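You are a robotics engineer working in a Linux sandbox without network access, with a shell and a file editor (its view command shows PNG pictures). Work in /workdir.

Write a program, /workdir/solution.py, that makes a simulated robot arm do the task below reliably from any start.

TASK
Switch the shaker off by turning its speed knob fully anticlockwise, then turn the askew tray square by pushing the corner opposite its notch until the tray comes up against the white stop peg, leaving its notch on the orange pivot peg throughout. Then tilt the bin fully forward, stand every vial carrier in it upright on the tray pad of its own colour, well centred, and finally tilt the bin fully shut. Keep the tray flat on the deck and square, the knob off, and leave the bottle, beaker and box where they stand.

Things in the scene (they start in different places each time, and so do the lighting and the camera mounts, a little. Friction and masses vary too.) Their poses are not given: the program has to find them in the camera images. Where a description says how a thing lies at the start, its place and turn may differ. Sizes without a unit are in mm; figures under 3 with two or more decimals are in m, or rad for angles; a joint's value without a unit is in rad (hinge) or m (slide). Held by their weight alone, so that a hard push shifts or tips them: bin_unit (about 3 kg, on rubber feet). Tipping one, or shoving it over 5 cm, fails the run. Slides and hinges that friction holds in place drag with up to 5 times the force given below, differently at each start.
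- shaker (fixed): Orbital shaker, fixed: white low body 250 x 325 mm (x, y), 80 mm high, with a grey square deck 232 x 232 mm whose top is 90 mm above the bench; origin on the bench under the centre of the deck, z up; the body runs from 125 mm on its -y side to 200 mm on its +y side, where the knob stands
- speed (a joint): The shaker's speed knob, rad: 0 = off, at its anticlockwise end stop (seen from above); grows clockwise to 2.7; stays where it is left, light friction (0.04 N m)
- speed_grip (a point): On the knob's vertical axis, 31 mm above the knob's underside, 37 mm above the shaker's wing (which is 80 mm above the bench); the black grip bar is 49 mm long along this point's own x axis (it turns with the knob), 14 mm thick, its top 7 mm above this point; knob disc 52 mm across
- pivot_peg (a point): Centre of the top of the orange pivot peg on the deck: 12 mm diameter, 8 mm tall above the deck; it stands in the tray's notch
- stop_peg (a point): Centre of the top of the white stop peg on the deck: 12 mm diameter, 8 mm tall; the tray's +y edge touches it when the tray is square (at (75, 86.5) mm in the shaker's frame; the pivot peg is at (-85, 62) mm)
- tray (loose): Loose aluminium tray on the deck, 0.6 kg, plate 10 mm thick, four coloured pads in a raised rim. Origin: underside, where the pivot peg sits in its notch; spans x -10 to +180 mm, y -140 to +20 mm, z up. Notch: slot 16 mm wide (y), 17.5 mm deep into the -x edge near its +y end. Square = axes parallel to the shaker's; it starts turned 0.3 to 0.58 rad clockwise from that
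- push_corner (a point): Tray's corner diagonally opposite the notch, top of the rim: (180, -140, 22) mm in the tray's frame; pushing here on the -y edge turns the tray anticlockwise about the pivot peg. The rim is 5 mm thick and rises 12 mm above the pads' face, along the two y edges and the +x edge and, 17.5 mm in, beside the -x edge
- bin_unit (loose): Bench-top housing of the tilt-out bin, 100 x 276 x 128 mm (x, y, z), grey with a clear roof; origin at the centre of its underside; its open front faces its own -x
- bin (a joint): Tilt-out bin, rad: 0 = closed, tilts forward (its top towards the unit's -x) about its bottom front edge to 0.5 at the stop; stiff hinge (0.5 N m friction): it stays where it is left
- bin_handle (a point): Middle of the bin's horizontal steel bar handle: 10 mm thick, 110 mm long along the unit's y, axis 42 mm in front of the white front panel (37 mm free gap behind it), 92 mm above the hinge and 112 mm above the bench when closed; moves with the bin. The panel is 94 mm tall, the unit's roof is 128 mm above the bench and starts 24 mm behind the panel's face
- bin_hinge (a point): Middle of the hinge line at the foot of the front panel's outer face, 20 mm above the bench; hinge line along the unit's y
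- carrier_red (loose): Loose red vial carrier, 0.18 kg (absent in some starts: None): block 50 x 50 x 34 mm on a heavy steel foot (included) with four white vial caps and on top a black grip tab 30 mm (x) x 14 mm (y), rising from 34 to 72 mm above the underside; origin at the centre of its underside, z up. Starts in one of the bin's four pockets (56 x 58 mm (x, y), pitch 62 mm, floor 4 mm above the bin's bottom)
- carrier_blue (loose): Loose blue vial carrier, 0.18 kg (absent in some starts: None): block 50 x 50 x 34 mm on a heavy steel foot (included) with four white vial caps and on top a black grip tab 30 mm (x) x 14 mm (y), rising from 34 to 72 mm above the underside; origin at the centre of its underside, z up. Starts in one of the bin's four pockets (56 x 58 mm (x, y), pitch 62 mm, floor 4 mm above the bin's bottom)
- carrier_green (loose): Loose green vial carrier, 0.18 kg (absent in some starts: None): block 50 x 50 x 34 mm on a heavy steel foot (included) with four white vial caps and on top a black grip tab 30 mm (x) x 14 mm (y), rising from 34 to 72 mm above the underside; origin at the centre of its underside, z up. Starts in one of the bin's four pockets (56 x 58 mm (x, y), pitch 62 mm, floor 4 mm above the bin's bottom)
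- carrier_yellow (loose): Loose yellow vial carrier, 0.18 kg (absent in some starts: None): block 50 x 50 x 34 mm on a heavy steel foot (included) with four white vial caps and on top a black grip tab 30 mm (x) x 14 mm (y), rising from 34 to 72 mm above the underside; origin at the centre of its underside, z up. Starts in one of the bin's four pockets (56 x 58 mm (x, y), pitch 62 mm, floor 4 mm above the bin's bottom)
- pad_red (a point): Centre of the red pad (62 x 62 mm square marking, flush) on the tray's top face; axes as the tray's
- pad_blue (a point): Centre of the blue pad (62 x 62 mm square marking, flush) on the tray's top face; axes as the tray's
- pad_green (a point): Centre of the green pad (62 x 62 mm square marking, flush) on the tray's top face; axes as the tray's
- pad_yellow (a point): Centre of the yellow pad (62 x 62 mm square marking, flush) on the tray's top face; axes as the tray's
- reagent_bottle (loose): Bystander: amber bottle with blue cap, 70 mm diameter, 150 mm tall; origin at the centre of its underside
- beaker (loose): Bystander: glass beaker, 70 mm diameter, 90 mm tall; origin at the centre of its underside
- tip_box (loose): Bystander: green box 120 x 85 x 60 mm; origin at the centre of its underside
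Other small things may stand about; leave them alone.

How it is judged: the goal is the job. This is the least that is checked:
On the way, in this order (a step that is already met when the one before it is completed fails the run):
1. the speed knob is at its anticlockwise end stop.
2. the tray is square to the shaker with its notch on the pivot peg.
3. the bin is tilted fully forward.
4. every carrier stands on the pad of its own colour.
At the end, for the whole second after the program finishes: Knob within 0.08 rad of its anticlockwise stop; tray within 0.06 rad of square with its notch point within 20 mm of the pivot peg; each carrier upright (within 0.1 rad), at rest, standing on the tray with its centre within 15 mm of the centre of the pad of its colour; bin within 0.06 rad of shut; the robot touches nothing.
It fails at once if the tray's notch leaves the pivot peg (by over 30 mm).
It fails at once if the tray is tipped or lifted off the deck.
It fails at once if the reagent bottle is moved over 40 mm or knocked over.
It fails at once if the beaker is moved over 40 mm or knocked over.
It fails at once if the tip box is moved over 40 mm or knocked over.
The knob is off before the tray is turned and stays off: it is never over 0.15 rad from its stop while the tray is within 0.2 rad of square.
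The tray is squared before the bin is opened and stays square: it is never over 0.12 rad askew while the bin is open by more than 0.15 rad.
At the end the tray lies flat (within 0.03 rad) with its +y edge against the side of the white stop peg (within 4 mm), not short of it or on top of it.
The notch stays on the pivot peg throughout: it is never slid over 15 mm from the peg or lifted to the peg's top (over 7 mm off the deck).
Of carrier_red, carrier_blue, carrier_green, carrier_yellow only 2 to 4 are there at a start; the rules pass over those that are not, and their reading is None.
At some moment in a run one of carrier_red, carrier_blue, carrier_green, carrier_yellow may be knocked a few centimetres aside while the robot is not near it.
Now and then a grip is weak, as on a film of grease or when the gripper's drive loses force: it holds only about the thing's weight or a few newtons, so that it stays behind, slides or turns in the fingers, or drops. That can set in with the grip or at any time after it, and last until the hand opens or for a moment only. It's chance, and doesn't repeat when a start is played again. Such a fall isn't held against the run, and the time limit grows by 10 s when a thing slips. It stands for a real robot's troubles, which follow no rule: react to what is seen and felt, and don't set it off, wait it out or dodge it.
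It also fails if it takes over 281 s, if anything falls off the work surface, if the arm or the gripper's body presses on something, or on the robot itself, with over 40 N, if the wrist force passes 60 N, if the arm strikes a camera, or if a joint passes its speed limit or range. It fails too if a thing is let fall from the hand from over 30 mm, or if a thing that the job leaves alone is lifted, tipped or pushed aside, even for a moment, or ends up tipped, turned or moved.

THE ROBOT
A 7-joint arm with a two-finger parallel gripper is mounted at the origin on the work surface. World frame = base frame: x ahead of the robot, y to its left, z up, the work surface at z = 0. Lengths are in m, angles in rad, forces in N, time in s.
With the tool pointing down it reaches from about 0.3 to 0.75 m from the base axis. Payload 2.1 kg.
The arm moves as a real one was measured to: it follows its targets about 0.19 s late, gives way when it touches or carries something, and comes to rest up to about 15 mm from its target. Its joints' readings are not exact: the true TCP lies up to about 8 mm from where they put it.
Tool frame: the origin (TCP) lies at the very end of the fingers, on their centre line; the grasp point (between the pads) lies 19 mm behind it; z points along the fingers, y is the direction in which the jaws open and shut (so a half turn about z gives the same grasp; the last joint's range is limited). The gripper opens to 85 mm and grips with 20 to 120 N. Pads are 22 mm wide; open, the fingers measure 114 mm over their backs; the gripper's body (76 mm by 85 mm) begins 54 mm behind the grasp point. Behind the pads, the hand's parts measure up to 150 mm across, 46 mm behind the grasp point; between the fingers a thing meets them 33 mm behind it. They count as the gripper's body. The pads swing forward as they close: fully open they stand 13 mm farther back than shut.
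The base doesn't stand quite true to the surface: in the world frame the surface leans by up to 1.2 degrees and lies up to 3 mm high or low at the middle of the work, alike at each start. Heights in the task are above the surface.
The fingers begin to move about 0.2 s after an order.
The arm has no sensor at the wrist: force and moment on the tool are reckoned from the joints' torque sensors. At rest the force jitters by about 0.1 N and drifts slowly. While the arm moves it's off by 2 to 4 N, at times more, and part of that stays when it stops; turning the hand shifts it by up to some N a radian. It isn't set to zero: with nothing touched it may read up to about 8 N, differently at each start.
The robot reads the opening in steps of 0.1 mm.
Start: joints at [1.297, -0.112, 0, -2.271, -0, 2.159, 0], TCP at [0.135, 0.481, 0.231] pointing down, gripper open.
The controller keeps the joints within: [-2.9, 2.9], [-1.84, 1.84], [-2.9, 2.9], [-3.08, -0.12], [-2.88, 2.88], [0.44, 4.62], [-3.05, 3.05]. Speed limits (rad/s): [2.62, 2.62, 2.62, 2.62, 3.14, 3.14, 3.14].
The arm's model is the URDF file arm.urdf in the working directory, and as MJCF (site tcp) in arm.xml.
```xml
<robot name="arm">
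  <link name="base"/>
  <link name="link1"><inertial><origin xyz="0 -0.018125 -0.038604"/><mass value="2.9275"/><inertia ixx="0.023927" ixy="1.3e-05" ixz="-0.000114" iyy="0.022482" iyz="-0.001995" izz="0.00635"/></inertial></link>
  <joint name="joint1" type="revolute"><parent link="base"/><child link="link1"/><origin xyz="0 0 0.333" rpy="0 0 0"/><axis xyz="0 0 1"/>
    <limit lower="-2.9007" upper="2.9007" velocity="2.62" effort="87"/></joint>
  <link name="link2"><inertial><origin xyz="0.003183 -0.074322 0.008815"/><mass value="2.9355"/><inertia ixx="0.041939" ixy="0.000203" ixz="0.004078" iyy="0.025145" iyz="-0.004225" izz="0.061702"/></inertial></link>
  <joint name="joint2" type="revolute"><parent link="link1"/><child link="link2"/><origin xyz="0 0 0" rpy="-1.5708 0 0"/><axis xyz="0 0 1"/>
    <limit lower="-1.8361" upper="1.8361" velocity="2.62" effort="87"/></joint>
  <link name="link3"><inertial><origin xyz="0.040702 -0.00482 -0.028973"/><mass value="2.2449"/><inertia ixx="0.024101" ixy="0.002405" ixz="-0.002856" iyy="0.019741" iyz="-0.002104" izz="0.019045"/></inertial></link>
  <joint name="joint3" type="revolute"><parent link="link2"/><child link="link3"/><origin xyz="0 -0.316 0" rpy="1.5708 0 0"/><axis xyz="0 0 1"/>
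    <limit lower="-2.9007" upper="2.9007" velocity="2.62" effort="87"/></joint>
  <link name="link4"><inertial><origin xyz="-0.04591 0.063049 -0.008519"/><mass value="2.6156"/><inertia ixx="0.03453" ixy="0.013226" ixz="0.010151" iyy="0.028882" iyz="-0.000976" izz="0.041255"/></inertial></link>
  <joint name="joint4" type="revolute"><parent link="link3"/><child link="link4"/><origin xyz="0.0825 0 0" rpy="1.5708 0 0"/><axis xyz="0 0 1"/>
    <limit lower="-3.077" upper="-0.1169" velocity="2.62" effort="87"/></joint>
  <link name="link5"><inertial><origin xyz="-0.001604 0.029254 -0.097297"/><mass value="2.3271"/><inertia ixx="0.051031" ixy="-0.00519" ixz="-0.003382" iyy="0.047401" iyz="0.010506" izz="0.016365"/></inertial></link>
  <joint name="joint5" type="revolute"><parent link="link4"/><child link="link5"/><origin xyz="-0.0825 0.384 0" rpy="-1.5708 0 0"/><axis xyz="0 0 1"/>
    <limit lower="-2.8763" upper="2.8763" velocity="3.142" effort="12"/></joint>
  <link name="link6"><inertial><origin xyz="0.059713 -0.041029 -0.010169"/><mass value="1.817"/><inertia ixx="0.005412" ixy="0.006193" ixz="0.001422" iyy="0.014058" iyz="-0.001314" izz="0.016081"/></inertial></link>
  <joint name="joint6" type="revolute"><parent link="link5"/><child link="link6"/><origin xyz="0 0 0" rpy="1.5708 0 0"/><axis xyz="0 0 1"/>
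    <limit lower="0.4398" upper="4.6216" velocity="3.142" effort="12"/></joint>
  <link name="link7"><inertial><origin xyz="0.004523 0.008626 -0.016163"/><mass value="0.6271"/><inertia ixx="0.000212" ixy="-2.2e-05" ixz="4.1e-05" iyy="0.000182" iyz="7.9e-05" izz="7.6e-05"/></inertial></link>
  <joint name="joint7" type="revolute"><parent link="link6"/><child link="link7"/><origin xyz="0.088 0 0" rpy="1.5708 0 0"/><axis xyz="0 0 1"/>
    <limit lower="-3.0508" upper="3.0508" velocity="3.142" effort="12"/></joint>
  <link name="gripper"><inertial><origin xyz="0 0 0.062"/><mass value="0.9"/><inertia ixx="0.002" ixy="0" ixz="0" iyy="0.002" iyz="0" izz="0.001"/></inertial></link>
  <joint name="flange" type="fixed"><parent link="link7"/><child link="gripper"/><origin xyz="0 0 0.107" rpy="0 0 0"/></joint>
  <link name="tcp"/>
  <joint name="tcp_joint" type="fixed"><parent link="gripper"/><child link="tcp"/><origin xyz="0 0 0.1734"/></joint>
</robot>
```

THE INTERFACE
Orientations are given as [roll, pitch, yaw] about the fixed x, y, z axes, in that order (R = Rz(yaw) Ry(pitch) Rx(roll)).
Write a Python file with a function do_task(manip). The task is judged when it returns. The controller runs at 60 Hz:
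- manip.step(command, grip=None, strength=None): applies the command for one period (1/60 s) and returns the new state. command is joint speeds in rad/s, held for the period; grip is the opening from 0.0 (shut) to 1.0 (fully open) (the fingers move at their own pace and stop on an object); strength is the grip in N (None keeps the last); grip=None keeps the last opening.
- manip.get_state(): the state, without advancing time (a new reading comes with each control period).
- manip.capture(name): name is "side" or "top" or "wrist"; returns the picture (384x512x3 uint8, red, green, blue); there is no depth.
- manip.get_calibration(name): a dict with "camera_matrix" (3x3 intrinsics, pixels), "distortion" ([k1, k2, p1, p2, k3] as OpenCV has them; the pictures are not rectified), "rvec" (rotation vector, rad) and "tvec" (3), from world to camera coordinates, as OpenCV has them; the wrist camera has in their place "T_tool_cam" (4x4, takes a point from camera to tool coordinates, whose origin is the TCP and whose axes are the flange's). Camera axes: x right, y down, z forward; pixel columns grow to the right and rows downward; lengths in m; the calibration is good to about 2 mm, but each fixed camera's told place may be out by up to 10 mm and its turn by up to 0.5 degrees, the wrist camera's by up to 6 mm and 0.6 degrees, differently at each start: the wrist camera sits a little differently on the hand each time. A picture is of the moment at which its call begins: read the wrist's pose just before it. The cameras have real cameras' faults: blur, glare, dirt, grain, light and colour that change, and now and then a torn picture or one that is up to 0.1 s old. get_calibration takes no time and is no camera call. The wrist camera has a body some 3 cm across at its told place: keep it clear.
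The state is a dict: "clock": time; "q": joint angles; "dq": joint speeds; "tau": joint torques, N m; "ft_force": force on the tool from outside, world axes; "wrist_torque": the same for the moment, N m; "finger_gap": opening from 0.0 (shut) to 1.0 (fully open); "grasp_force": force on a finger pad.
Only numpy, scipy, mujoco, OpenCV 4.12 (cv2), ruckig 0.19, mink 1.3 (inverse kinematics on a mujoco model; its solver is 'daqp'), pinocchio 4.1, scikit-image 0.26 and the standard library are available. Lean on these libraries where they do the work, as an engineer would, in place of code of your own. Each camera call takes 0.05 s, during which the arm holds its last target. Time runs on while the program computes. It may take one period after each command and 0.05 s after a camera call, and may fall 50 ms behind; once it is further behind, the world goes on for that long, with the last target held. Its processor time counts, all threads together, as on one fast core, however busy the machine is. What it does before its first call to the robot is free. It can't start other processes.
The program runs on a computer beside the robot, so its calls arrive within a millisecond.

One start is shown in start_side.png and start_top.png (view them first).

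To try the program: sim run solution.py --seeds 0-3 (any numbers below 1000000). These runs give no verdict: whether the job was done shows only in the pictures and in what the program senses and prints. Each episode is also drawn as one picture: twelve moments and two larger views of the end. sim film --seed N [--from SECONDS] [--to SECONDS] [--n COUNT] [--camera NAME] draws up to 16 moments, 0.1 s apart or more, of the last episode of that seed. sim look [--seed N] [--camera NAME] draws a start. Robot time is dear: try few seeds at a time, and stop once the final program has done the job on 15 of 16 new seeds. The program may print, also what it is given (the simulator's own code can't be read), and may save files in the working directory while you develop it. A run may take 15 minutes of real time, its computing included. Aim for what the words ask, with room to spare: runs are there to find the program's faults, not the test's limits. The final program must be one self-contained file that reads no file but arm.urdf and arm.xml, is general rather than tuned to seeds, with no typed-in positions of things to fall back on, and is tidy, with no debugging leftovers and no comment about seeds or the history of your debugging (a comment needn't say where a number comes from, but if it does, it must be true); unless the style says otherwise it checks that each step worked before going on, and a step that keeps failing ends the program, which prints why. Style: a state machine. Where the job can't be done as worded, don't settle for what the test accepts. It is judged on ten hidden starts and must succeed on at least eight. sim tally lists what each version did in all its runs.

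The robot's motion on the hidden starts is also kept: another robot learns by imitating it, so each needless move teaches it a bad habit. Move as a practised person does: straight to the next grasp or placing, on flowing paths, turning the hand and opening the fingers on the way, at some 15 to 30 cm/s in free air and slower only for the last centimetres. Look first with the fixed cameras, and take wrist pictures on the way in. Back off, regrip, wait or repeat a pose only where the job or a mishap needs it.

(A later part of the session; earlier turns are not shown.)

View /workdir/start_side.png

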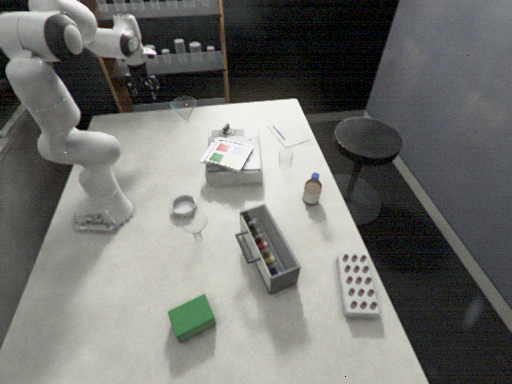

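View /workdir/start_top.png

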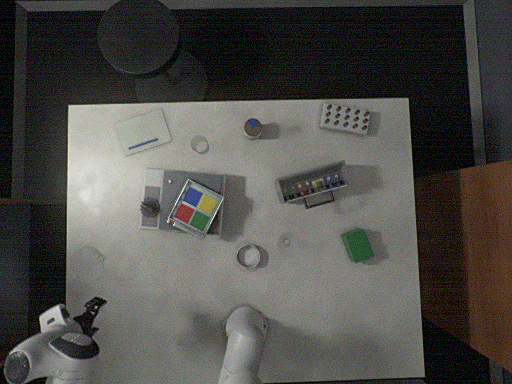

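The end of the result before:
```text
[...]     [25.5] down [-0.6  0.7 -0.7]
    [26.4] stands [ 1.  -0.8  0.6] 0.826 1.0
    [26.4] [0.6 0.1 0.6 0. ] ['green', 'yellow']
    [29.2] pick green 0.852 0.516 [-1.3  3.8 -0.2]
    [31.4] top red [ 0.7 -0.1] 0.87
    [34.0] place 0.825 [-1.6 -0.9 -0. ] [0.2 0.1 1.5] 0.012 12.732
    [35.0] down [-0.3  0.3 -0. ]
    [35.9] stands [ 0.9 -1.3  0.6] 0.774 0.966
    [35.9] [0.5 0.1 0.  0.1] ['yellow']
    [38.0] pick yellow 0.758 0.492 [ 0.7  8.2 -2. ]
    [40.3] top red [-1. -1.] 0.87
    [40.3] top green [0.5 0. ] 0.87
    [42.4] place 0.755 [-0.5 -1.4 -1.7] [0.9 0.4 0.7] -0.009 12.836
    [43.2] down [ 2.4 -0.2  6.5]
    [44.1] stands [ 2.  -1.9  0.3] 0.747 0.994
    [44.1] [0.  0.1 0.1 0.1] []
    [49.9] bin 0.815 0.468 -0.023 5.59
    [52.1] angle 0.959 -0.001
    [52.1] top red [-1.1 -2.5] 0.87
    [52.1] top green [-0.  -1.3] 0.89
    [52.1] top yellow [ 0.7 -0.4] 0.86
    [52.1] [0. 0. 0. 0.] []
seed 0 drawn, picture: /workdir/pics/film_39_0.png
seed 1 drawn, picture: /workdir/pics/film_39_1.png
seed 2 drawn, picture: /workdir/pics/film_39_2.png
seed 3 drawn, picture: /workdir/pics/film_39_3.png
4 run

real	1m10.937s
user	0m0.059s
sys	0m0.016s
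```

```bash
cd /workdir; python dev/mom2.py 0 2 3| awk '/bin/ || NR%2==0' | cut -c1-140; python dev/lg.py 3 42.5 43.6 3; python - <<'E'
import sys; sys.path.insert(0,'dev')
from show import *
d=load(1); o=[shown(d,i,k=1.2) for i in (2,3,6)]
d=load(0); o+=[shown(d,i,k=1.2) for i in range(len(d['pics'])) if 17.5<d['pics'][i].t<18.2 or 27<d['pics'][i].t<27.3][:3]
d=load(3); o+=[shown(d,i,k=1.2) for i in range(len(d['pics'])) if 37.5<d['pics'][i].t<38.2 or 42.2<d['pics'][i].t<42.35 or 45<d['pics'][i].t<46.8][:6]
grid(o,3)
E
```

View /tmp/a.png

```text
0 open_bin/tilt_bin/grasp/wait
13.85 post [-16.2  58.5  93.7] ang -0.022 lean -0.001 F [ 1.5 -1.4 -2.5] C -0.07 M 0.03 gap 5.6 gf 120 lag [ 0.4 -3.1  0.8]
14.12 post [-16.8  58.4  93.6] ang -0.015 lean 0.011 F [-3.  -2.8 -4.4] C -0.27 M -0.62 gap 5.5 gf 118 lag [-0.1 -2.1  0.3]
14.38 post [-23.3  59.3  92. ] ang 0.055 lean 0.132 F [-7.5 -1.9 -3.9] C -0.91 M -1.69 gap 5.5 gf 118 lag [-4.4 -0.6 -1.2]
14.65 post [-33.1  60.1  88.6] ang 0.164 lean 0.241 F [-7.5 -2.  -4.3] C -1.23 M -2.04 gap 5.5 gf 118 lag [-4.6 -1.4 -1.8]
14.92 post [-43.   61.   83.7] ang 0.281 lean 0.353 F [-7.8 -1.7 -5.7] C -1.46 M -2.35 gap 5.5 gf 118 lag [-4.2 -2.3 -2.1]
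15.18 post [-51.8  61.8  78.1] ang 0.392 lean 0.463 F [-6.1 -1.7 -6.9] C -1.56 M -2.39 gap 5.5 gf 118 lag [-4.  -3.  -2.4]
15.45 post [-55.7  62.1  75.1] ang 0.445 lean 0.515 F [-6.2 -1.3 -6.5] C -1.81 M -2.64 gap 5.5 gf 118 lag [-3.9 -3.3 -2.6]
15.72 post [-58.2  62.3  73. ] ang 0.480 lean 0.563 F [-7.6 -2.2 -9.3] C -2.17 M -3.26 gap 5.5 gf 118 lag [-4.2 -3.5 -3. ]
15.98 post [-61.5  62.4  70.8] ang 0.522 lean 0.610 F [-4.8 -2.9 -8.9] C -2.25 M -3.14 gap 5.5 gf 118 lag [-4.1 -3.7 -3.8]
0 pick_from_bin/take/grasp/wait
19.47 post [ -7.  -88.9  74.7] ang -0.100 lean 0.547 F [ 0.5 -0.7  0.5] C 0.03 M 0.07 gap 12.6 gf 60 lag [-0.5 -1.6 -0.1]
19.73 post [ -7.5 -89.2  77.4] ang -0.097 lean 0.550 F [-0.1 -0.6  2. ] C -0.05 M -0.03 gap 12.6 gf 60 lag [-2.2  0.1  2. ]
20.00 post [-27.9 -91.9 111.5] ang 0.052 lean 0.552 F [-0.5 -0.1  2.3] C 0.01 M 0.03 gap 12.6 gf 60 lag [-3.2  2.7  2.7]
20.32 post [-58.  -89.9 162.4] ang 0.150 lean 0.551 F [-0.   0.6  1. ] C 0.04 M 0.10 gap 12.6 gf 60 lag [-0.8  1.2 -2.7]
20.58 post [-60.7 -77.8 177.9] ang 0.136 lean 0.534 F [0.7 1.7 3.3] C 0.10 M 0.44 gap 12.6 gf 60 lag [ 0.1 -0.5  5. ]
20.85 post [-39.6 -27.2 224.5] ang -0.018 lean 0.492 F [1.2 1.6 1.6] C 0.14 M 0.47 gap 12.6 gf 60 lag [-1.6 -1.4 -1.1]
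21.12 post [-15.9  36.7 239.9] ang -0.127 lean 0.431 F [1.  1.2 1.1] C 0.24 M 0.50 gap 12.6 gf 60 lag [ 0.  -1.  -2.4]
21.38 post [  7.2 101.2 235.2] ang -0.224 lean 0.361 F [1.  1.3 2.1] C 0.41 M 0.63 gap 12.6 gf 60 lag [ 2.9 -0.1  3.8]
21.65 post [ 34.4 165.9 239.6] ang -0.336 lean 0.304 F [0.9 1.3 2.9] C 0.51 M 0.62 gap 12.6 gf 60 lag [1.3 0.1 0. ]
21.92 post [ 60.3 229.7 239.1] ang -0.440 lean 0.241 F [0.8 1.4 2.3] C 0.64 M 0.70 gap 12.6 gf 60 lag [0.9 1.4 0.7]
22.18 post [ 86.2 292.1 239.1] ang -0.539 lean 0.178 F [0.8 2.1 3.5] C 0.74 M 0.63 gap 12.6 gf 60 lag [0.7 4.4 1.3]
22.45 post [112.  360.1 240.4] ang -0.629 lean 0.118 F [0.8 1.3 3.3] C 0.87 M 0.68 gap 12.6 gf 60 lag [0.4 1.4 0.4]
22.72 post [137.  424.1 240.3] ang -0.712 lean 0.057 F [0.5 1.7 4.7] C 0.88 M 0.36 gap 12.6 gf 60 lag [0.4 0.7 0.7]
22.98 post [152.9 458.6 241.5] ang -0.758 lean 0.030 F [0.8 1.6 3.3] C 1.00 M 0.69 gap 12.6 gf 60 lag [-1.9  0.9 -0.8]
23.35 post [151.7 462.1 226.3] ang -0.784 lean 0.021 F [1.1 1.2 3. ] C 1.10 M 0.89 gap 12.6 gf 60 lag [ 0.7  0.6 -3.7]
23.62 post [149.7 462.7 187.1] ang -0.868 lean 0.037 F [0.9 2.  3.7] C 1.01 M 0.63 gap 12.6 gf 60 lag [-0.8 -2.9  0.3]
23.88 post [145.5 458.9 156.4] ang -0.943 lean 0.052 F [1.  1.6 5. ] C 0.99 M 0.42 gap 12.6 gf 60 lag [-0.  -2.7  2. ]
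24.15 post [145.  458.1 152.9] ang -0.952 lean 0.054 F [0.5 1.1 1.4] C 0.91 M 0.78 gap 12.6 gf 62 lag [ 0.1 -2.2 -2.3]
0 pick_from_bin/take/grasp/wait
28.80 post [ 0.9 97.  77.1] ang -0.204 lean 0.484 F [-0.8 -0.7  1.5] C -0.18 M -0.24 gap 12.7 gf 59 lag [ 0.   0.1 -0. ]
29.07 post [-6.  95.5 92.2] ang -0.128 lean 0.488 F [-0.6 -0.2  4.4] C -0.13 M -0.17 gap 12.7 gf 59 lag [-3.5  1.3  4.7]
29.33 post [-29.2  96.6 139.3] ang 0.013 lean 0.489 F [-0.  -0.2  3.1] C -0.09 M -0.01 gap 12.7 gf 59 lag [-2.4  0.2 -0.1]
29.65 post [-50.8  98.7 176.4] ang 0.087 lean 0.484 F [1.1 0.2 3.5] C 0.05 M 0.42 gap 12.7 gf 59 lag [ 0.9 -0.5 -0.4]
29.92 post [-42.4 126.  203. ] ang 0.013 lean 0.434 F [1.4 1.  4.3] C 0.17 M 0.63 gap 12.7 gf 59 lag [2.1 1.2 4.8]
30.18 post [-19.1 189.4 237.8] ang -0.113 lean 0.354 F [ 0.5 -0.1  1.8] C 0.19 M 0.34 gap 12.7 gf 59 lag [-0.8 -1.6 -3.3]
30.45 post [  0.5 250.2 233.1] ang -0.196 lean 0.255 F [0.5 1.1 4. ] C 0.38 M 0.48 gap 12.7 gf 59 lag [1.4 1.2 3. ]
30.72 post [ 23.6 311.9 236.5] ang -0.293 lean 0.165 F [0.6 1.2 3.8] C 0.59 M 0.65 gap 12.7 gf 59 lag [0.1 4.1 0.4]
30.98 post [ 45.3 377.6 237.2] ang -0.382 lean 0.076 F [0.8 0.6 4.5] C 0.71 M 0.69 gap 12.7 gf 59 lag [-0.5  0.4 -0.3]
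31.25 post [ 57.7 410.7 236.7] ang -0.432 lean 0.030 F [-0.3  0.6  5.2] C 0.66 M 0.29 gap 12.7 gf 59 lag [-1.7  0.5 -0.3]
31.62 post [ 55.8 413.1 221.9] ang -0.440 lean 0.019 F [1.5 1.1 3.3] C 0.99 M 1.14 gap 12.7 gf 59 lag [ 1.4  1.3 -3.4]
31.88 post [ 56.6 416.3 181.5] ang -0.496 lean 0.011 F [0.3 1.  3.9] C 0.86 M 0.68 gap 12.7 gf 59 lag [-0.  -0.5  1.9]
32.15 post [ 57.1 417.4 153.6] ang -0.549 lean 0.009 F [1.  1.2 5.5] C 0.87 M 0.71 gap 12.7 gf 59 lag [-0.9 -0.1  3.2]
32.42 post [ 56.8 417.7 152.4] ang -0.550 lean 0.013 F [0.6 0.1 3.9] C 0.90 M 0.78 gap 12.7 gf 59 lag [-1.  -0.4 -3.7]
32.68 post [ 56.6 417.8 150.3] ang -0.553 lean 0.013 F [1.7 2.3 1.8] C 0.82 M 0.98 gap 12.7 gf 60 lag [-0.5 -0.3 -3.9]
0 shut_bin/tilt_bin/grasp/wait
37.00 post [-59.5  61.   74.1] ang 0.483 lean 0.498 F [ 3.2 -2.  -3.5] C -0.15 M -0.12 gap 5.4 gf 121 lag [ 0.9 -2.3  0.4]
37.27 post [-59.5  61.3  73.9] ang 0.484 lean 0.490 F [ 5.  2. -6.] C 0.10 M 0.11 gap 5.4 gf 119 lag [ 1.3 -1.8  0.9]
37.53 post [-56.4  60.6  76.4] ang 0.442 lean 0.373 F [  9.1   0.3 -10.3] C 1.00 M 1.12 gap 5.4 gf 120 lag [6.4 0.2 4.7]
37.80 post [-46.7  59.8  83.1] ang 0.319 lean 0.259 F [  9.5   1.3 -10.5] C 1.17 M 1.47 gap 5.4 gf 120 lag [6.1 1.1 3.2]
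38.07 post [-36.3  59.   88.5] ang 0.196 lean 0.144 F [  9.1   1.2 -10.3] C 1.26 M 1.69 gap 5.4 gf 120 lag [5.6 1.8 1.9]
38.33 post [-25.4  58.3  92.6] ang 0.075 lean 0.031 F [  6.6   2.3 -10.8] C 1.17 M 1.50 gap 5.4 gf 120 lag [4.9 2.7 0.7]
38.60 post [-20.2  58.   94.1] ang 0.018 lean -0.020 F [  7.5   2.7 -10.1] C 1.32 M 1.82 gap 5.4 gf 120 lag [4.5 3.  0.3]
38.87 post [-17.1  57.8  94.8] ang -0.015 lean -0.071 F [  8.7   3.2 -10. ] C 1.46 M 2.11 gap 5.4 gf 120 lag [5.4 3.3 0.1]
39.13 post [-16.8  57.2  95. ] ang -0.018 lean -0.114 F [10.9 -3.  -9.8] C 2.00 M 2.87 gap 5.4 gf 120 lag [8.7 3.8 0.2]
2 open_bin/tilt_bin/grasp/wait
13.79 post [-17.5  56.1  92.5] ang -0.007 lean -0.000 F [ 0.6 -1.4 -1.6] C -0.30 M -0.27 gap 5.9 gf 118 lag [ 0.  -1.8  1.5]
14.06 post [-17.9  55.9  92.3] ang -0.002 lean 0.011 F [-3.6 -2.8 -3.6] C -0.72 M -1.12 gap 5.8 gf 118 lag [-0.4 -0.9  0.8]
14.32 post [-23.6  56.7  90.7] ang 0.061 lean 0.133 F [-7.6 -4.4 -3.5] C -1.26 M -2.03 gap 5.8 gf 118 lag [-5.3 -0.5 -1.2]
14.59 post [-33.3  57.5  87.3] ang 0.171 lean 0.243 F [-7.3 -4.7 -5. ] C -1.41 M -2.21 gap 5.8 gf 118 lag [-5.7 -1.2 -1.7]
14.86 post [-43.   58.4  82.5] ang 0.287 lean 0.356 F [-6.3 -3.8 -4.8] C -1.22 M -1.95 gap 5.8 gf 118 lag [-5.3 -2.  -2. ]
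15.12 post [-51.9  59.2  76.8] ang 0.401 lean 0.467 F [-5.4 -4.5 -5.2] C -1.07 M -1.76 gap 5.8 gf 118 lag [-5.2 -2.8 -2.3]
15.39 post [-55.6  59.6  73.9] ang 0.452 lean 0.519 F [-6.9 -3.9 -5.7] C -1.70 M -2.52 gap 5.8 gf 118 lag [-5.2 -3.2 -2.6]
15.66 post [-57.9  59.8  71.8] ang 0.485 lean 0.566 F [-5.4 -4.6 -8.1] C -1.51 M -2.36 gap 5.8 gf 118 lag [-5.8 -3.4 -3.2]
15.93 post [-61.1  59.9  69.5] ang 0.528 lean 0.611 F [-5.9 -4.6 -6.6] C -1.73 M -2.54 gap 5.8 gf 118 lag [-5.7 -3.6 -3.9]
2 pick_from_bin/take/grasp/wait
19.31 post [-0.6 35.9 75.8] ang -0.185 lean 0.500 F [ 0.7 -1.1  1.1] C 0.14 M 0.20 gap 12.7 gf 61 lag [-0.5 -1.6 -0.2]
19.57 post [-6.7 34.9 91.5] ang -0.121 lean 0.508 F [ 0.3 -0.1  3.9] C 0.25 M 0.30 gap 12.7 gf 61 lag [-4.7  0.7  3.9]
19.84 post [-32.9  33.1 137.5] ang 0.042 lean 0.504 F [0.4 1.  2.6] C 0.09 M 0.23 gap 12.7 gf 61 lag [-1.2  2.6 -0.2]
20.16 post [-52.7  38.9 174.4] ang 0.100 lean 0.501 F [1.8 1.2 2.3] C 0.45 M 0.89 gap 12.7 gf 61 lag [-0.4 -1.8 -0.5]
20.43 post [-49.5  69.  201.6] ang 0.047 lean 0.454 F [1.2 2.6 3.8] C 0.36 M 0.79 gap 12.7 gf 61 lag [1.2 0.5 4.9]
20.69 post [-37.3 138.7 240.8] ang -0.040 lean 0.377 F [0.6 1.4 1. ] C 0.34 M 0.53 gap 12.7 gf 61 lag [-0.2 -1.6 -3.7]
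20.96 post [-27.5 207.1 236.1] ang -0.077 lean 0.281 F [0.9 1.2 2.3] C 0.51 M 0.79 gap 12.7 gf 61 lag [1.8 1.1 3.3]
21.23 post [-14.5 275.6 239.4] ang -0.133 lean 0.195 F [1.2 1.4 2. ] C 0.76 M 1.08 gap 12.7 gf 61 lag [0.4 4.3 0.6]
21.49 post [ -2.8 349.6 240.3] ang -0.182 lean 0.108 F [0.8 1.7 1.4] C 0.79 M 0.99 gap 12.7 gf 61 lag [ 0.2  1.6 -0.6]
21.76 post [  7.3 403.8 239.2] ang -0.224 lean 0.044 F [0.5 0.1 2.2] C 0.83 M 0.93 gap 12.7 gf 61 lag [-1.2 -0.2  0.7]
22.12 post [  6.3 413.2 229.7] ang -0.221 lean 0.025 F [-0.2  1.2  1.6] C 0.63 M 0.56 gap 12.7 gf 61 lag [ 1.4  1.6 -2.9]
22.39 post [  7.2 414.8 204. ] ang -0.229 lean 0.027 F [ 0.3  1.3 -0. ] C 0.88 M 0.94 gap 12.7 gf 61 lag [-0.1 -0.7 -1.5]
22.66 post [  5.1 411.4 157.6] ang -0.225 lean 0.022 F [0.9 0.8 2.9] C 0.93 M 1.06 gap 12.7 gf 61 lag [-0.   0.2  5.5]
22.93 post [  6.  411.5 155.5] ang -0.232 lean 0.030 F [0.3 0.4 0.8] C 0.85 M 0.89 gap 12.7 gf 61 lag [-1.7 -0.4 -3.2]
23.19 post [  4.7 410.9 148. ] ang -0.225 lean 0.029 F [ 1.   1.6 -5. ] C 1.05 M 1.21 gap 12.7 gf 62 lag [-0.  -0.  -2.2]
2 pick_from_bin/take/grasp/wait
27.39 post [ 1.5 95.1 76.2] ang -0.213 lean 0.471 F [ 1.  -0.4  0.1] C 0.10 M 0.17 gap 12.7 gf 60 lag [0.1 0.3 0.2]
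27.66 post [-4.1 93.6 91.7] ang -0.149 lean 0.478 F [-1.2 -0.4  3.6] C -0.24 M -0.34 gap 12.7 gf 60 lag [-4.6  1.4  4.3]
27.93 post [-28.8  92.4 138.6] ang 0.012 lean 0.474 F [-0.2 -0.   3. ] C -0.07 M -0.01 gap 12.7 gf 60 lag [-1.3  2.7  0. ]
28.24 post [-48.4  97.8 176.1] ang 0.075 lean 0.470 F [0.7 0.  1.8] C 0.05 M 0.26 gap 12.7 gf 60 lag [ 0.6 -1.6 -0.4]
28.51 post [-38.6 123.  202.7] ang -0.005 lean 0.420 F [0.2 1.6 4. ] C 0.04 M 0.25 gap 12.7 gf 60 lag [2.2 1.1 5.1]
28.77 post [-12.3 183.5 238.5] ang -0.141 lean 0.339 F [-0.1  0.1  0.9] C 0.13 M 0.12 gap 12.7 gf 60 lag [-0.2 -1.  -3.2]
29.04 post [ 11.5 240.2 233.6] ang -0.242 lean 0.240 F [0.4 0.4 2.9] C 0.38 M 0.44 gap 12.7 gf 60 lag [1.6 3.2 3.3]
29.31 post [ 38.4 302.2 236.9] ang -0.354 lean 0.150 F [0.5 0.3 2.8] C 0.58 M 0.60 gap 12.7 gf 60 lag [0.2 3.3 0.6]
29.57 post [ 62.5 362.5 237.4] ang -0.451 lean 0.066 F [-0.4 -1.   2.4] C 0.49 M 0.24 gap 12.7 gf 60 lag [-0.5 -0.8 -0.4]
29.84 post [ 73.5 383.2 235.3] ang -0.496 lean 0.034 F [ 0.3 -0.3  1.7] C 0.84 M 0.78 gap 12.7 gf 60 lag [-2.1  1.5 -1.2]
30.21 post [ 71.7 385.7 216.6] ang -0.513 lean 0.025 F [-0.2 -0.8  1. ] C 0.65 M 0.54 gap 12.7 gf 60 lag [ 0.3  0.1 -3.7]
30.48 post [ 72.  384.9 168.8] ang -0.596 lean 0.006 F [ 0.2 -0.2  2.4] C 0.73 M 0.59 gap 12.7 gf 60 lag [-0.1  0.1  4.6]
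30.74 post [ 73.3 384.4 155.3] ang -0.634 lean 0.004 F [ 0.  -0.3  2.9] C 0.67 M 0.46 gap 12.7 gf 60 lag [-1.6  0.2  0.1]
31.01 post [ 71.7 384.5 150.3] ang -0.638 lean 0.003 F [0.1 0.4 1.6] C 0.74 M 0.64 gap 12.7 gf 60 lag [-0.2 -0.1 -2.9]
31.27 post [ 71.9 384.7 147.4] ang -0.647 lean 0.003 F [-0.2 -0.3  1.7] C 0.57 M 0.41 gap 12.7 gf 60 lag [-0.5 -0.2 -2.2]
2 pick_from_bin/take/grasp/wait
35.77 post [ -6.  -91.7  76.3] ang -0.114 lean 0.494 F [-0.1 -0.7 -0.3] C -0.23 M -0.24 gap 12.6 gf 60 lag [ 0.6 -0.3 -0.5]
36.04 post [ -7.2 -94.   79.4] ang -0.103 lean 0.497 F [-1.2 -1.6  2.2] C -0.32 M -0.40 gap 12.6 gf 60 lag [-1.2  1.9  1.8]
36.31 post [-23.9 -94.5 114.2] ang 0.013 lean 0.499 F [-1.2 -1.1  2.4] C -0.30 M -0.37 gap 12.6 gf 60 lag [-3.9  2.7  2.8]
36.62 post [-54.3 -93.9 165.8] ang 0.123 lean 0.496 F [-0.2 -0.2  1.5] C -0.14 M -0.09 gap 12.6 gf 60 lag [ 1.1  1.8 -1.8]
36.89 post [-56.3 -79.8 183.5] ang 0.104 lean 0.482 F [-0.   1.3  3.1] C -0.08 M 0.08 gap 12.6 gf 60 lag [-1.   0.4  3.9]
37.16 post [-49.3 -20.5 227.2] ang 0.020 lean 0.425 F [-0.8  0.4  1.4] C -0.17 M -0.28 gap 12.6 gf 60 lag [-3.8 -2.5 -2.2]
37.42 post [-47.5  51.5 236.5] ang 0.005 lean 0.344 F [-0.3 -1.2  0.9] C 0.05 M 0.03 gap 12.6 gf 60 lag [ 1.3 -0.9 -1. ]
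37.69 post [-40.5 124.8 232.4] ang -0.021 lean 0.259 F [-0.4  0.2  1.4] C 0.16 M 0.11 gap 12.6 gf 60 lag [1.2 0.5 4.1]
37.96 post [-35.2 197.1 237.4] ang -0.046 lean 0.182 F [ 0.1 -0.2  1. ] C 0.44 M 0.50 gap 12.6 gf 60 lag [ 2.4  2.1 -0.6]
38.23 post [-27.3 270.3 236.2] ang -0.078 lean 0.105 F [-0.3  0.1  1.5] C 0.47 M 0.45 gap 12.6 gf 60 lag [1.3 3.6 0.3]
38.49 post [-20.1 332.4 235.6] ang -0.108 lean 0.042 F [-0.5 -1.   1.5] C 0.55 M 0.46 gap 12.6 gf 60 lag [-0.7  0.4  1.2]
38.86 post [-21.3 345.6 227. ] ang -0.100 lean 0.023 F [-0.6 -1.6  0.4] C 0.59 M 0.47 gap 12.6 gf 60 lag [ 1.7  2.4 -2.6]
39.12 post [-19.9 348.8 203.9] ang -0.096 lean 0.024 F [-0.5 -1.  -0. ] C 0.64 M 0.55 gap 12.6 gf 60 lag [ 0.3 -0.5 -1.9]
39.39 post [-20.5 348.5 157.8] ang -0.064 lean 0.017 F [-0.5  0.3  1.7] C 0.56 M 0.52 gap 12.6 gf 60 lag [0.2 0.2 5.3]
39.66 post [-18.9 348.8 155.7] ang -0.072 lean 0.026 F [-0.   0.   1.7] C 0.72 M 0.75 gap 12.6 gf 60 lag [-1.8  0.1 -3.1]
39.92 post [-20.2 349.  149.7] ang -0.059 lean 0.026 F [ 0.1 -1.9 -2.1] C 0.55 M 0.52 gap 12.6 gf 61 lag [-0.4 -0.1 -3.6]
2 shut_bin/tilt_bin/grasp/wait
44.17 post [-58.3  59.   73.4] ang 0.478 lean 0.497 F [ 1.9 -0.4 -0.4] C -0.08 M 0.03 gap 5.7 gf 118 lag [ 0.4 -0.9 -0.2]
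44.44 post [-58.3  58.8  73.3] ang 0.478 lean 0.426 F [10.9 -0.1 -9.6] C 0.88 M 1.12 gap 5.7 gf 120 lag [4.5 0.  3.6]
44.71 post [-50.6  58.1  79.3] ang 0.375 lean 0.313 F [ 10.2  -0.1 -10.2] C 1.05 M 1.34 gap 5.7 gf 120 lag [6.3 0.7 3.8]
44.98 post [-40.7  57.2  85.2] ang 0.253 lean 0.198 F [ 10.5   1.6 -11.4] C 1.28 M 1.71 gap 5.7 gf 120 lag [6.2 1.6 2.6]
45.24 post [-30.2  56.5  89.8] ang 0.131 lean 0.082 F [  9.3   1.3 -11.8] C 1.10 M 1.58 gap 5.7 gf 120 lag [5.9 2.3 1.4]
45.51 post [-21.3  56.   92.6] ang 0.033 lean -0.003 F [  8.4   2.1 -11.3] C 0.88 M 1.42 gap 5.7 gf 119 lag [4.6 2.9 0.4]
45.77 post [-17.4  55.7  93.6] ang -0.010 lean -0.049 F [  8.1   3.2 -11.6] C 0.84 M 1.39 gap 5.7 gf 119 lag [5.  3.1 0.2]
46.04 post [-17.2  55.6  93.7] ang -0.012 lean -0.103 F [ 11.3   2.4 -12. ] C 1.46 M 2.31 gap 5.7 gf 120 lag [9.  3.1 0.6]
3 open_bin/tilt_bin/grasp/wait
15.05 post [-20.5  57.2  93.8] ang 0.022 lean -0.002 F [ 2.5 -2.6 -2. ] C -0.03 M 0.16 gap 5.7 gf 118 lag [ 1.7 -3.8 -0.8]
15.32 post [-22.2  57.5  93.3] ang 0.041 lean 0.080 F [-8.1 -2.7 -1.9] C -0.81 M -1.61 gap 5.7 gf 118 lag [-4.4 -0.6 -0.9]
15.58 post [-31.6  58.4  90.3] ang 0.143 lean 0.188 F [-8.8 -2.5 -2.9] C -1.37 M -2.26 gap 5.7 gf 118 lag [-5.4 -0.9 -1.3]
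15.85 post [-41.5  59.3  86. ] ang 0.256 lean 0.301 F [-9.5 -2.5 -4.1] C -1.55 M -2.54 gap 5.7 gf 118 lag [-5.3 -1.7 -1.5]
16.12 post [-50.8  60.3  80.5] ang 0.369 lean 0.413 F [-8.3 -2.4 -3.3] C -1.47 M -2.30 gap 5.7 gf 118 lag [-5.1 -2.7 -1.7]
16.38 post [-57.5  61.1  75.6] ang 0.457 lean 0.497 F [-8.5 -2.2 -4. ] C -1.50 M -2.37 gap 5.7 gf 118 lag [-4.6 -3.4 -1.4]
16.65 post [-60.5  61.4  73. ] ang 0.499 lean 0.541 F [-7.7 -2.8 -3.5] C -1.46 M -2.23 gap 5.7 gf 118 lag [-5.  -3.7 -1.8]
16.92 post [-62.3  61.7  71.4] ang 0.525 lean 0.587 F [-6.4 -2.7 -6.6] C -1.69 M -2.56 gap 5.7 gf 118 lag [-6.2 -3.9 -3.1]
17.18 post [-64.3  61.8  70. ] ang 0.550 lean 0.620 F [-10.2  -3.5  -1.1] C -2.02 M -2.80 gap 5.7 gf 118 lag [-5.5 -3.8 -3.4]
3 pick_from_bin/take/grasp/wait
20.58 post [ -6.4 -89.7  74.5] ang -0.107 lean 0.523 F [ 0.5 -1.7 -0.3] C -0.03 M 0.00 gap 12.7 gf 61 lag [ 0.6 -0.9 -0.2]
20.85 post [ -7.4 -90.4  76.8] ang -0.098 lean 0.525 F [-0.9 -1.3  3.5] C -0.17 M -0.21 gap 12.7 gf 61 lag [-1.7  0.4  2.3]
21.12 post [-26.  -93.  110.6] ang 0.037 lean 0.528 F [-0.9 -1.   3.4] C -0.23 M -0.25 gap 12.7 gf 61 lag [-3.6  3.2  3.9]
21.43 post [-56.3 -90.  162.6] ang 0.140 lean 0.525 F [-1.6 -1.1  2. ] C -0.43 M -0.59 gap 12.7 gf 61 lag [-0.2  0.2 -1.9]
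21.70 post [-63.4 -78.4 179.8] ang 0.146 lean 0.515 F [-0.7  0.8  3.6] C -0.21 M -0.11 gap 12.7 gf 61 lag [-0.3  1.1  4.2]
21.97 post [-67.6 -18.3 227. ] ang 0.096 lean 0.476 F [-1.2 -0.3  2. ] C -0.24 M -0.38 gap 12.7 gf 61 lag [-4.1 -3.1 -2.3]
22.23 post [-82.8  52.8 240.9] ang 0.138 lean 0.415 F [-0.9 -0.4  1.1] C -0.12 M -0.24 gap 12.7 gf 61 lag [ 1.4 -1.6 -2.2]
22.50 post [-91.5 123.9 236.7] ang 0.176 lean 0.351 F [-0.8  0.   2.8] C -0.02 M 0.04 gap 12.7 gf 61 lag [0.9 1.2 3.8]
22.77 post [-100.5  198.   242.1] ang 0.200 lean 0.298 F [-1.7 -0.8  2. ] C -0.08 M -0.29 gap 12.7 gf 61 lag [-0.2  0.5 -1.1]
23.03 post [-112.5  269.7  240.1] ang 0.245 lean 0.235 F [-1.9 -0.5  2.3] C -0.04 M -0.23 gap 12.7 gf 61 lag [2.2 2.1 1.3]
23.30 post [-120.4  341.5  241.4] ang 0.269 lean 0.181 F [-1.7 -0.6  2.7] C 0.07 M -0.03 gap 12.7 gf 61 lag [0.6 4.3 0.9]
23.57 post [-129.4  417.9  242.5] ang 0.297 lean 0.124 F [-1.  -0.4  2.8] C 0.27 M 0.40 gap 12.7 gf 61 lag [-0.3  1.3  0. ]
23.83 post [-139.   491.3  242.3] ang 0.328 lean 0.066 F [-0.8 -1.   2.1] C 0.46 M 0.56 gap 12.7 gf 61 lag [-0.3  1.3  0.8]
24.10 post [-145.8  551.7  243.4] ang 0.347 lean 0.021 F [-1.6 -2.2  2.9] C 0.32 M 0.36 gap 12.7 gf 61 lag [-1.3 -0.3  0.1]
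24.47 post [-150.2  565.   234.3] ang 0.377 lean 0.005 F [-1.1 -1.3  2.2] C 0.51 M 0.59 gap 12.7 gf 61 lag [ 0.8  2.  -2.2]
24.73 post [-149.9  567.4  213.5] ang 0.419 lean 0.011 F [-1.  -1.1  1. ] C 0.57 M 0.52 gap 12.7 gf 61 lag [ 0.3 -1.2 -2.2]
25.00 post [-152.9  563.7  166.1] ang 0.551 lean 0.019 F [-0.9 -2.2  3.4] C 0.48 M 0.86 gap 12.7 gf 61 lag [ 1.5 -2.2  4.4]
25.27 post [-151.9  562.1  159.7] ang 0.567 lean 0.029 F [-0.5 -2.3  2. ] C 0.61 M 0.83 gap 12.7 gf 61 lag [-0.1 -2.3 -2.1]
25.53 post [-152.4  560.8  153.8] ang 0.588 lean 0.029 F [-0.4 -1.4 -1.9] C 0.51 M 0.17 gap 12.7 gf 61 lag [ 0.6 -0.6 -2.6]
3 pick_from_bin/take/grasp/wait
30.73 post [ -4.1 -28.   75. ] ang -0.139 lean 0.517 F [ 0.7 -0.5  0.2] C -0.03 M 0.02 gap 12.7 gf 60 lag [ 0.4 -0.6 -0.1]
31.00 post [-10.5 -30.5  89.5] ang -0.076 lean 0.526 F [-0.4 -0.4  2.9] C -0.10 M -0.10 gap 12.7 gf 60 lag [-4.4  2.5  4.7]
31.27 post [-36.2 -28.9 135.5] ang 0.067 lean 0.522 F [ 0.2 -0.3  2.4] C -0.06 M 0.05 gap 12.7 gf 60 lag [-2.6  0.8  0.3]
31.58 post [-60.3 -27.9 172.4] ang 0.143 lean 0.517 F [1.  0.7 1.5] C 0.03 M 0.29 gap 12.7 gf 60 lag [ 1.9  1.7 -0.2]
31.85 post [-60.8   8.8 201.7] ang 0.100 lean 0.486 F [0.1 1.7 3. ] C 0.01 M 0.21 gap 12.7 gf 60 lag [-3.7 -2.1  3.2]
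32.12 post [-75.1  78.8 240.5] ang 0.109 lean 0.422 F [0.1 0.2 0.3] C 0.04 M 0.10 gap 12.7 gf 60 lag [-0.7 -3.2 -4.9]
32.38 post [-88.3 147.8 235. ] ang 0.166 lean 0.343 F [0.6 0.8 2.1] C 0.28 M 0.62 gap 12.7 gf 60 lag [1.8 0.7 3.2]
32.65 post [-98.6 221.4 237.4] ang 0.200 lean 0.272 F [0.2 0.6 1.7] C 0.34 M 0.56 gap 12.7 gf 60 lag [0.6 0.3 2. ]
32.92 post [-110.7  291.4  240.1] ang 0.239 lean 0.203 F [-0.   0.1  1.6] C 0.41 M 0.58 gap 12.7 gf 60 lag [ 1.5  2.8 -0.3]
33.18 post [-120.4  364.3  239.7] ang 0.272 lean 0.133 F [0.1 0.5 2.5] C 0.50 M 0.83 gap 12.7 gf 60 lag [-0.1  3.5  0.4]
33.45 post [-131.2  439.4  239.8] ang 0.307 lean 0.062 F [0.5 0.2 2.2] C 0.69 M 1.10 gap 12.7 gf 60 lag [-0.5  0.6  0.8]
33.72 post [-137.8  487.   241.3] ang 0.326 lean 0.019 F [ 0.3 -1.7  2.8] C 0.66 M 1.14 gap 12.7 gf 60 lag [-1.2 -0.1 -0.4]
34.08 post [-140.9  491.2  228. ] ang 0.360 lean 0.006 F [ 0.1 -0.8  1.9] C 0.73 M 1.02 gap 12.7 gf 60 lag [ 0.9  3.  -2.7]
34.35 post [-140.5  494.1  195.7] ang 0.429 lean 0.012 F [-0.5 -1.4  0.5] C 0.74 M 0.71 gap 12.7 gf 60 lag [-0.3  0.1 -0.3]
34.62 post [-141.7  493.3  156.9] ang 0.541 lean 0.018 F [-0.  -0.4  4.1] C 0.60 M 1.18 gap 12.7 gf 60 lag [-0.3  0.6  4.3]
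34.88 post [-141.4  494.3  155.7] ang 0.544 lean 0.025 F [-0.2 -0.5  1.8] C 0.68 M 0.90 gap 12.7 gf 60 lag [-1.1 -0.3 -3.2]
35.15 post [-142.2  494.8  151.6] ang 0.560 lean 0.025 F [ 0.9  0.1 -0.9] C 0.82 M 0.84 gap 12.7 gf 60 lag [ 0.  -0.9 -4.2]
3 pick_from_bin/take/grasp/wait
39.45 post [  1.7 100.5  75.9] ang -0.216 lean 0.500 F [ 1.  -0.8 -0.1] C -0.00 M 0.07 gap 12.8 gf 60 lag [-0.7 -0.6 -0.3]
39.72 post [  1.5 100.3  78.2] ang -0.213 lean 0.502 F [0.1 0.2 3. ] C -0.04 M -0.04 gap 12.8 gf 59 lag [-2.1  0.2  2.4]
39.98 post [-15.4 100.2 113. ] ang -0.058 lean 0.505 F [0.3 1.1 4.2] C 0.01 M 0.11 gap 12.8 gf 60 lag [-5.   0.3  3.5]
40.30 post [-46.7  98.4 165.2] ang 0.082 lean 0.502 F [1.3 0.5 3.3] C 0.13 M 0.50 gap 12.8 gf 60 lag [ 0.7  2.5 -1.8]
40.57 post [-53.2 113.8 181.9] ang 0.091 lean 0.482 F [1.1 2.6 4.8] C 0.17 M 0.62 gap 12.8 gf 60 lag [ 1.1 -1.   4.7]
40.83 post [-54.3 168.3 226.3] ang 0.042 lean 0.421 F [1.  1.4 2.5] C 0.20 M 0.55 gap 12.8 gf 60 lag [-0.3 -2.1 -0.2]
41.10 post [-58.9 236.9 239.4] ang 0.048 lean 0.334 F [1.  1.  2.6] C 0.31 M 0.72 gap 12.8 gf 60 lag [ 1.1 -0.5 -0.9]
41.37 post [-61.3 306.4 236.9] ang 0.060 lean 0.246 F [-0.3  0.8  4. ] C 0.13 M 0.30 gap 12.8 gf 60 lag [0.8 0.9 3. ]
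41.63 post [-63.1 374.8 241.3] ang 0.062 lean 0.166 F [0.9 0.8 2.5] C 0.54 M 0.90 gap 12.8 gf 60 lag [-0.8  3.4 -1.2]
41.90 post [-66.5 446.9 239.9] ang 0.077 lean 0.080 F [0.8 1.1 2.7] C 0.64 M 1.02 gap 12.8 gf 60 lag [-0.5  1.6  0.5]
42.17 post [-67.  496.6 240.6] ang 0.078 lean 0.024 F [0.4 0.2 3.5] C 0.57 M 0.91 gap 12.8 gf 60 lag [-2.  -0.   0.3]
42.53 post [-70.4 503.5 229.4] ang 0.105 lean 0.008 F [0.4 0.  3.4] C 0.61 M 0.94 gap 12.8 gf 60 lag [ 1.   1.5 -3.4]
42.80 post [-69.7 505.8 198.5] ang 0.144 lean 0.006 F [ 0.5 -0.1  2. ] C 0.72 M 0.97 gap 12.8 gf 60 lag [ 0.2 -1.1 -0.5]
43.07 post [-69.1 504.4 156.5] ang 0.223 lean -0.000 F [0.9 0.7 5.1] C 0.64 M 1.14 gap 12.8 gf 60 lag [-0.5 -0.1  5.1]
43.33 post [-68.  504.4 156.4] ang 0.217 lean 0.006 F [1.3 0.1 1.9] C 0.92 M 1.24 gap 12.8 gf 60 lag [-2.  -0.2 -3.5]
3 shut_bin/tilt_bin/grasp/wait
47.90 post [-58.2  60.3  75.2] ang 0.466 lean 0.467 F [ 3.4 -4.1 -3.2] C -0.19 M -0.12 gap 5.6 gf 120 lag [-0.3 -6.  -0.5]
48.17 post [-58.3  60.8  74.8] ang 0.469 lean 0.457 F [ 6.6 -2.3 -8.7] C 0.26 M 0.25 gap 5.6 gf 119 lag [ 0.4 -5.3  0.2]
48.43 post [-54.7  59.8  77.7] ang 0.420 lean 0.338 F [ 10.3  -2.3 -12. ] C 1.03 M 1.18 gap 5.6 gf 120 lag [6.1 0.3 4.1]
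48.70 post [-45.1  58.9  84. ] ang 0.299 lean 0.224 F [ 10.8   0.2 -12. ] C 1.27 M 1.63 gap 5.6 gf 120 lag [6.1 1.2 2.7]
48.97 post [-34.8  58.   89. ] ang 0.179 lean 0.109 F [  9.3   0.8 -12.7] C 1.16 M 1.56 gap 5.6 gf 120 lag [5.8 2.1 1.5]
49.23 post [-24.1  57.3  92.8] ang 0.061 lean 0.004 F [  8.3   2.1 -12.6] C 0.87 M 1.34 gap 5.6 gf 119 lag [4.7 3.  0.2]
49.50 post [-20.3  57.1  93.7] ang 0.020 lean -0.039 F [  8.1   1.5 -13.6] C 1.17 M 1.65 gap 5.6 gf 119 lag [4.9 3.1 0. ]
49.77 post [-16.7  56.9  94.5] ang -0.018 lean -0.088 F [  8.9   1.5 -13.4] C 1.21 M 1.83 gap 5.6 gf 119 lag [ 5.4  3.4 -0.3]
50.03 post [-16.2  56.4  94.8] ang -0.024 lean -0.140 F [ 12.8  -0.  -12.8] C 1.62 M 2.62 gap 5.6 gf 120 lag [ 9.2  3.6 -0.1]
42.50 [532.6 174.8 232.7] y0.04 v 44 lag [ 0.8  1.6 -3.1] F [ 1.8 -0.5 -2.8] tz-0.01 push0.0 gap12.8 gf60 place/run
42.55 [532.4 175.3 230.4] y0.04 v 50 lag [ 1.2  1.2 -3.5] F [ 2.1 -0.5 -1.9] tz0.01 push0.0 gap12.8 gf60 place/run
42.60 [532.6 175.9 227.5] y0.04 v 71 lag [ 1.1  0.7 -3.6] F [ 2.2 -0.4 -1.4] tz0.01 push0.0 gap12.8 gf60 place/run
42.65 [533.  176.7 223.2] y0.04 v101 lag [ 0.7 -0.1 -3.4] F [ 1.6 -0.4 -1.1] tz-0.00 push0.0 gap12.8 gf60 place/run
42.70 [533.3 177.1 217.4] y0.04 v135 lag [ 0.4 -0.8 -2.8] F [ 1.1 -0.3 -0.4] tz-0.01 push0.0 gap12.8 gf60 place/run
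42.75 [533.3 177.2 209.7] y0.04 v175 lag [ 0.2 -1.1 -1.8] F [ 1.7 -0.4 -0.4] tz-0.02 push0.0 gap12.8 gf60 place/run
42.80 [533.3 177.  200.3] y0.04 v200 lag [ 0.  -1.1 -0.4] F [ 1.9 -0.4 -0.8] tz-0.00 push0.0 gap12.8 gf60 place/run
42.85 [533.2 176.8 190. ] y0.04 v210 lag [ 0.1 -1.   1.3] F [ 1.9 -0.7 -1.6] tz-0.01 push0.0 gap12.8 gf60 place/run
42.90 [533.1 176.5 179.7] y0.04 v200 lag [ 0.1 -1.   3. ] F [ 1.5 -1.4 -2.4] tz-0.03 push0.0 gap12.8 gf60 place/run
42.95 [533.1 176.1 170.6] y0.04 v164 lag [ 0.1 -0.8  4.6] F [ 1.1 -0.8 -2.8] tz-0.02 push0.0 gap12.8 gf60 place/run
43.00 [533.3 175.7 163.7] y0.04 v113 lag [-0.1 -0.4  5.5] F [ 1.7 -1.1 -3.5] tz-0.02 push0.0 gap12.8 gf60 place/run
43.05 [533.5 175.2 159.3] y0.04 v 64 lag [-0.4 -0.1  5.4] F [ 1.5 -1.2 -3.9] tz-0.02 push0.0 gap12.8 gf60 place/run
43.10 [533.8 175.  157.3] y0.04 v 18 lag [-0.7  0.   4.3] F [ 1.8 -0.7 -4. ] tz-0.01 push0.0 gap12.8 gf60 place/run
43.15 [534.2 174.8 157.3] y0.04 v 19 lag [-1.1  0.2  2.4] F [ 1.9 -0.7 -3.1] tz-0.00 push0.0 gap12.8 gf60 place/run
43.20 [534.8 174.8 158.2] y0.04 v 20 lag [-1.7  0.2  0.1] F [ 1.8 -0.3 -2. ] tz0.01 push0.0 gap12.8 gf60 place/run
43.25 [535.  174.9 158.7] y0.04 v  6 lag [-2.1  0.  -2.1] F [ 1.7 -0.5 -0.7] tz-0.00 push0.0 gap12.8 gf60 place/release/wait
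43.30 [535.  175.  158.5] y0.04 v 15 lag [-2.2  0.  -3.4] F [ 1.6 -0.5 -0.2] tz-0.00 push0.0 gap12.8 gf60 place/release/wait
43.35 [534.6 175.  158. ] y0.04 v  8 lag [-1.9 -0.  -3.4] F [ 1.  -0.6 -0.9] tz-0.01 push0.0 gap12.8 gf60 place/release/wait
43.40 [534.4 175.1 157.9] y0.04 v  6 lag [-1.4 -0.  -2.9] F [ 1.1 -1.  -1.2] tz-0.01 push0.0 gap12.8 gf60 place/release/wait
43.45 [534.3 175.3 157.9] y0.04 v  7 lag [-0.9 -0.2 -2. ] F [ 1.2 -1.2 -1. ] tz-0.02 push0.0 gap14.2 gf0 place/release/wait
43.50 [534.5 175.7 158.2] y0.04 v 18 lag [-0.3 -0.6 -1.1] F [ 1.3 -1.2 -0.1] tz-0.01 push0.0 gap21.1 gf0 place/release/wait
43.55 [535.1 176.2 158.8] y0.04 v 20 lag [-0.3 -1.2 -0.6] F [ 1.3 -0.8  0.5] tz-0.01 push0.0 gap28.5 gf0 place/run
43.60 [535.5 176.5 159.2] y0.04 v  8 lag [-0.5 -1.5 -0.6] F [ 1.1 -0.7  0.7] tz-0.02 push0.0 gap29.9 gf0 place/run
```

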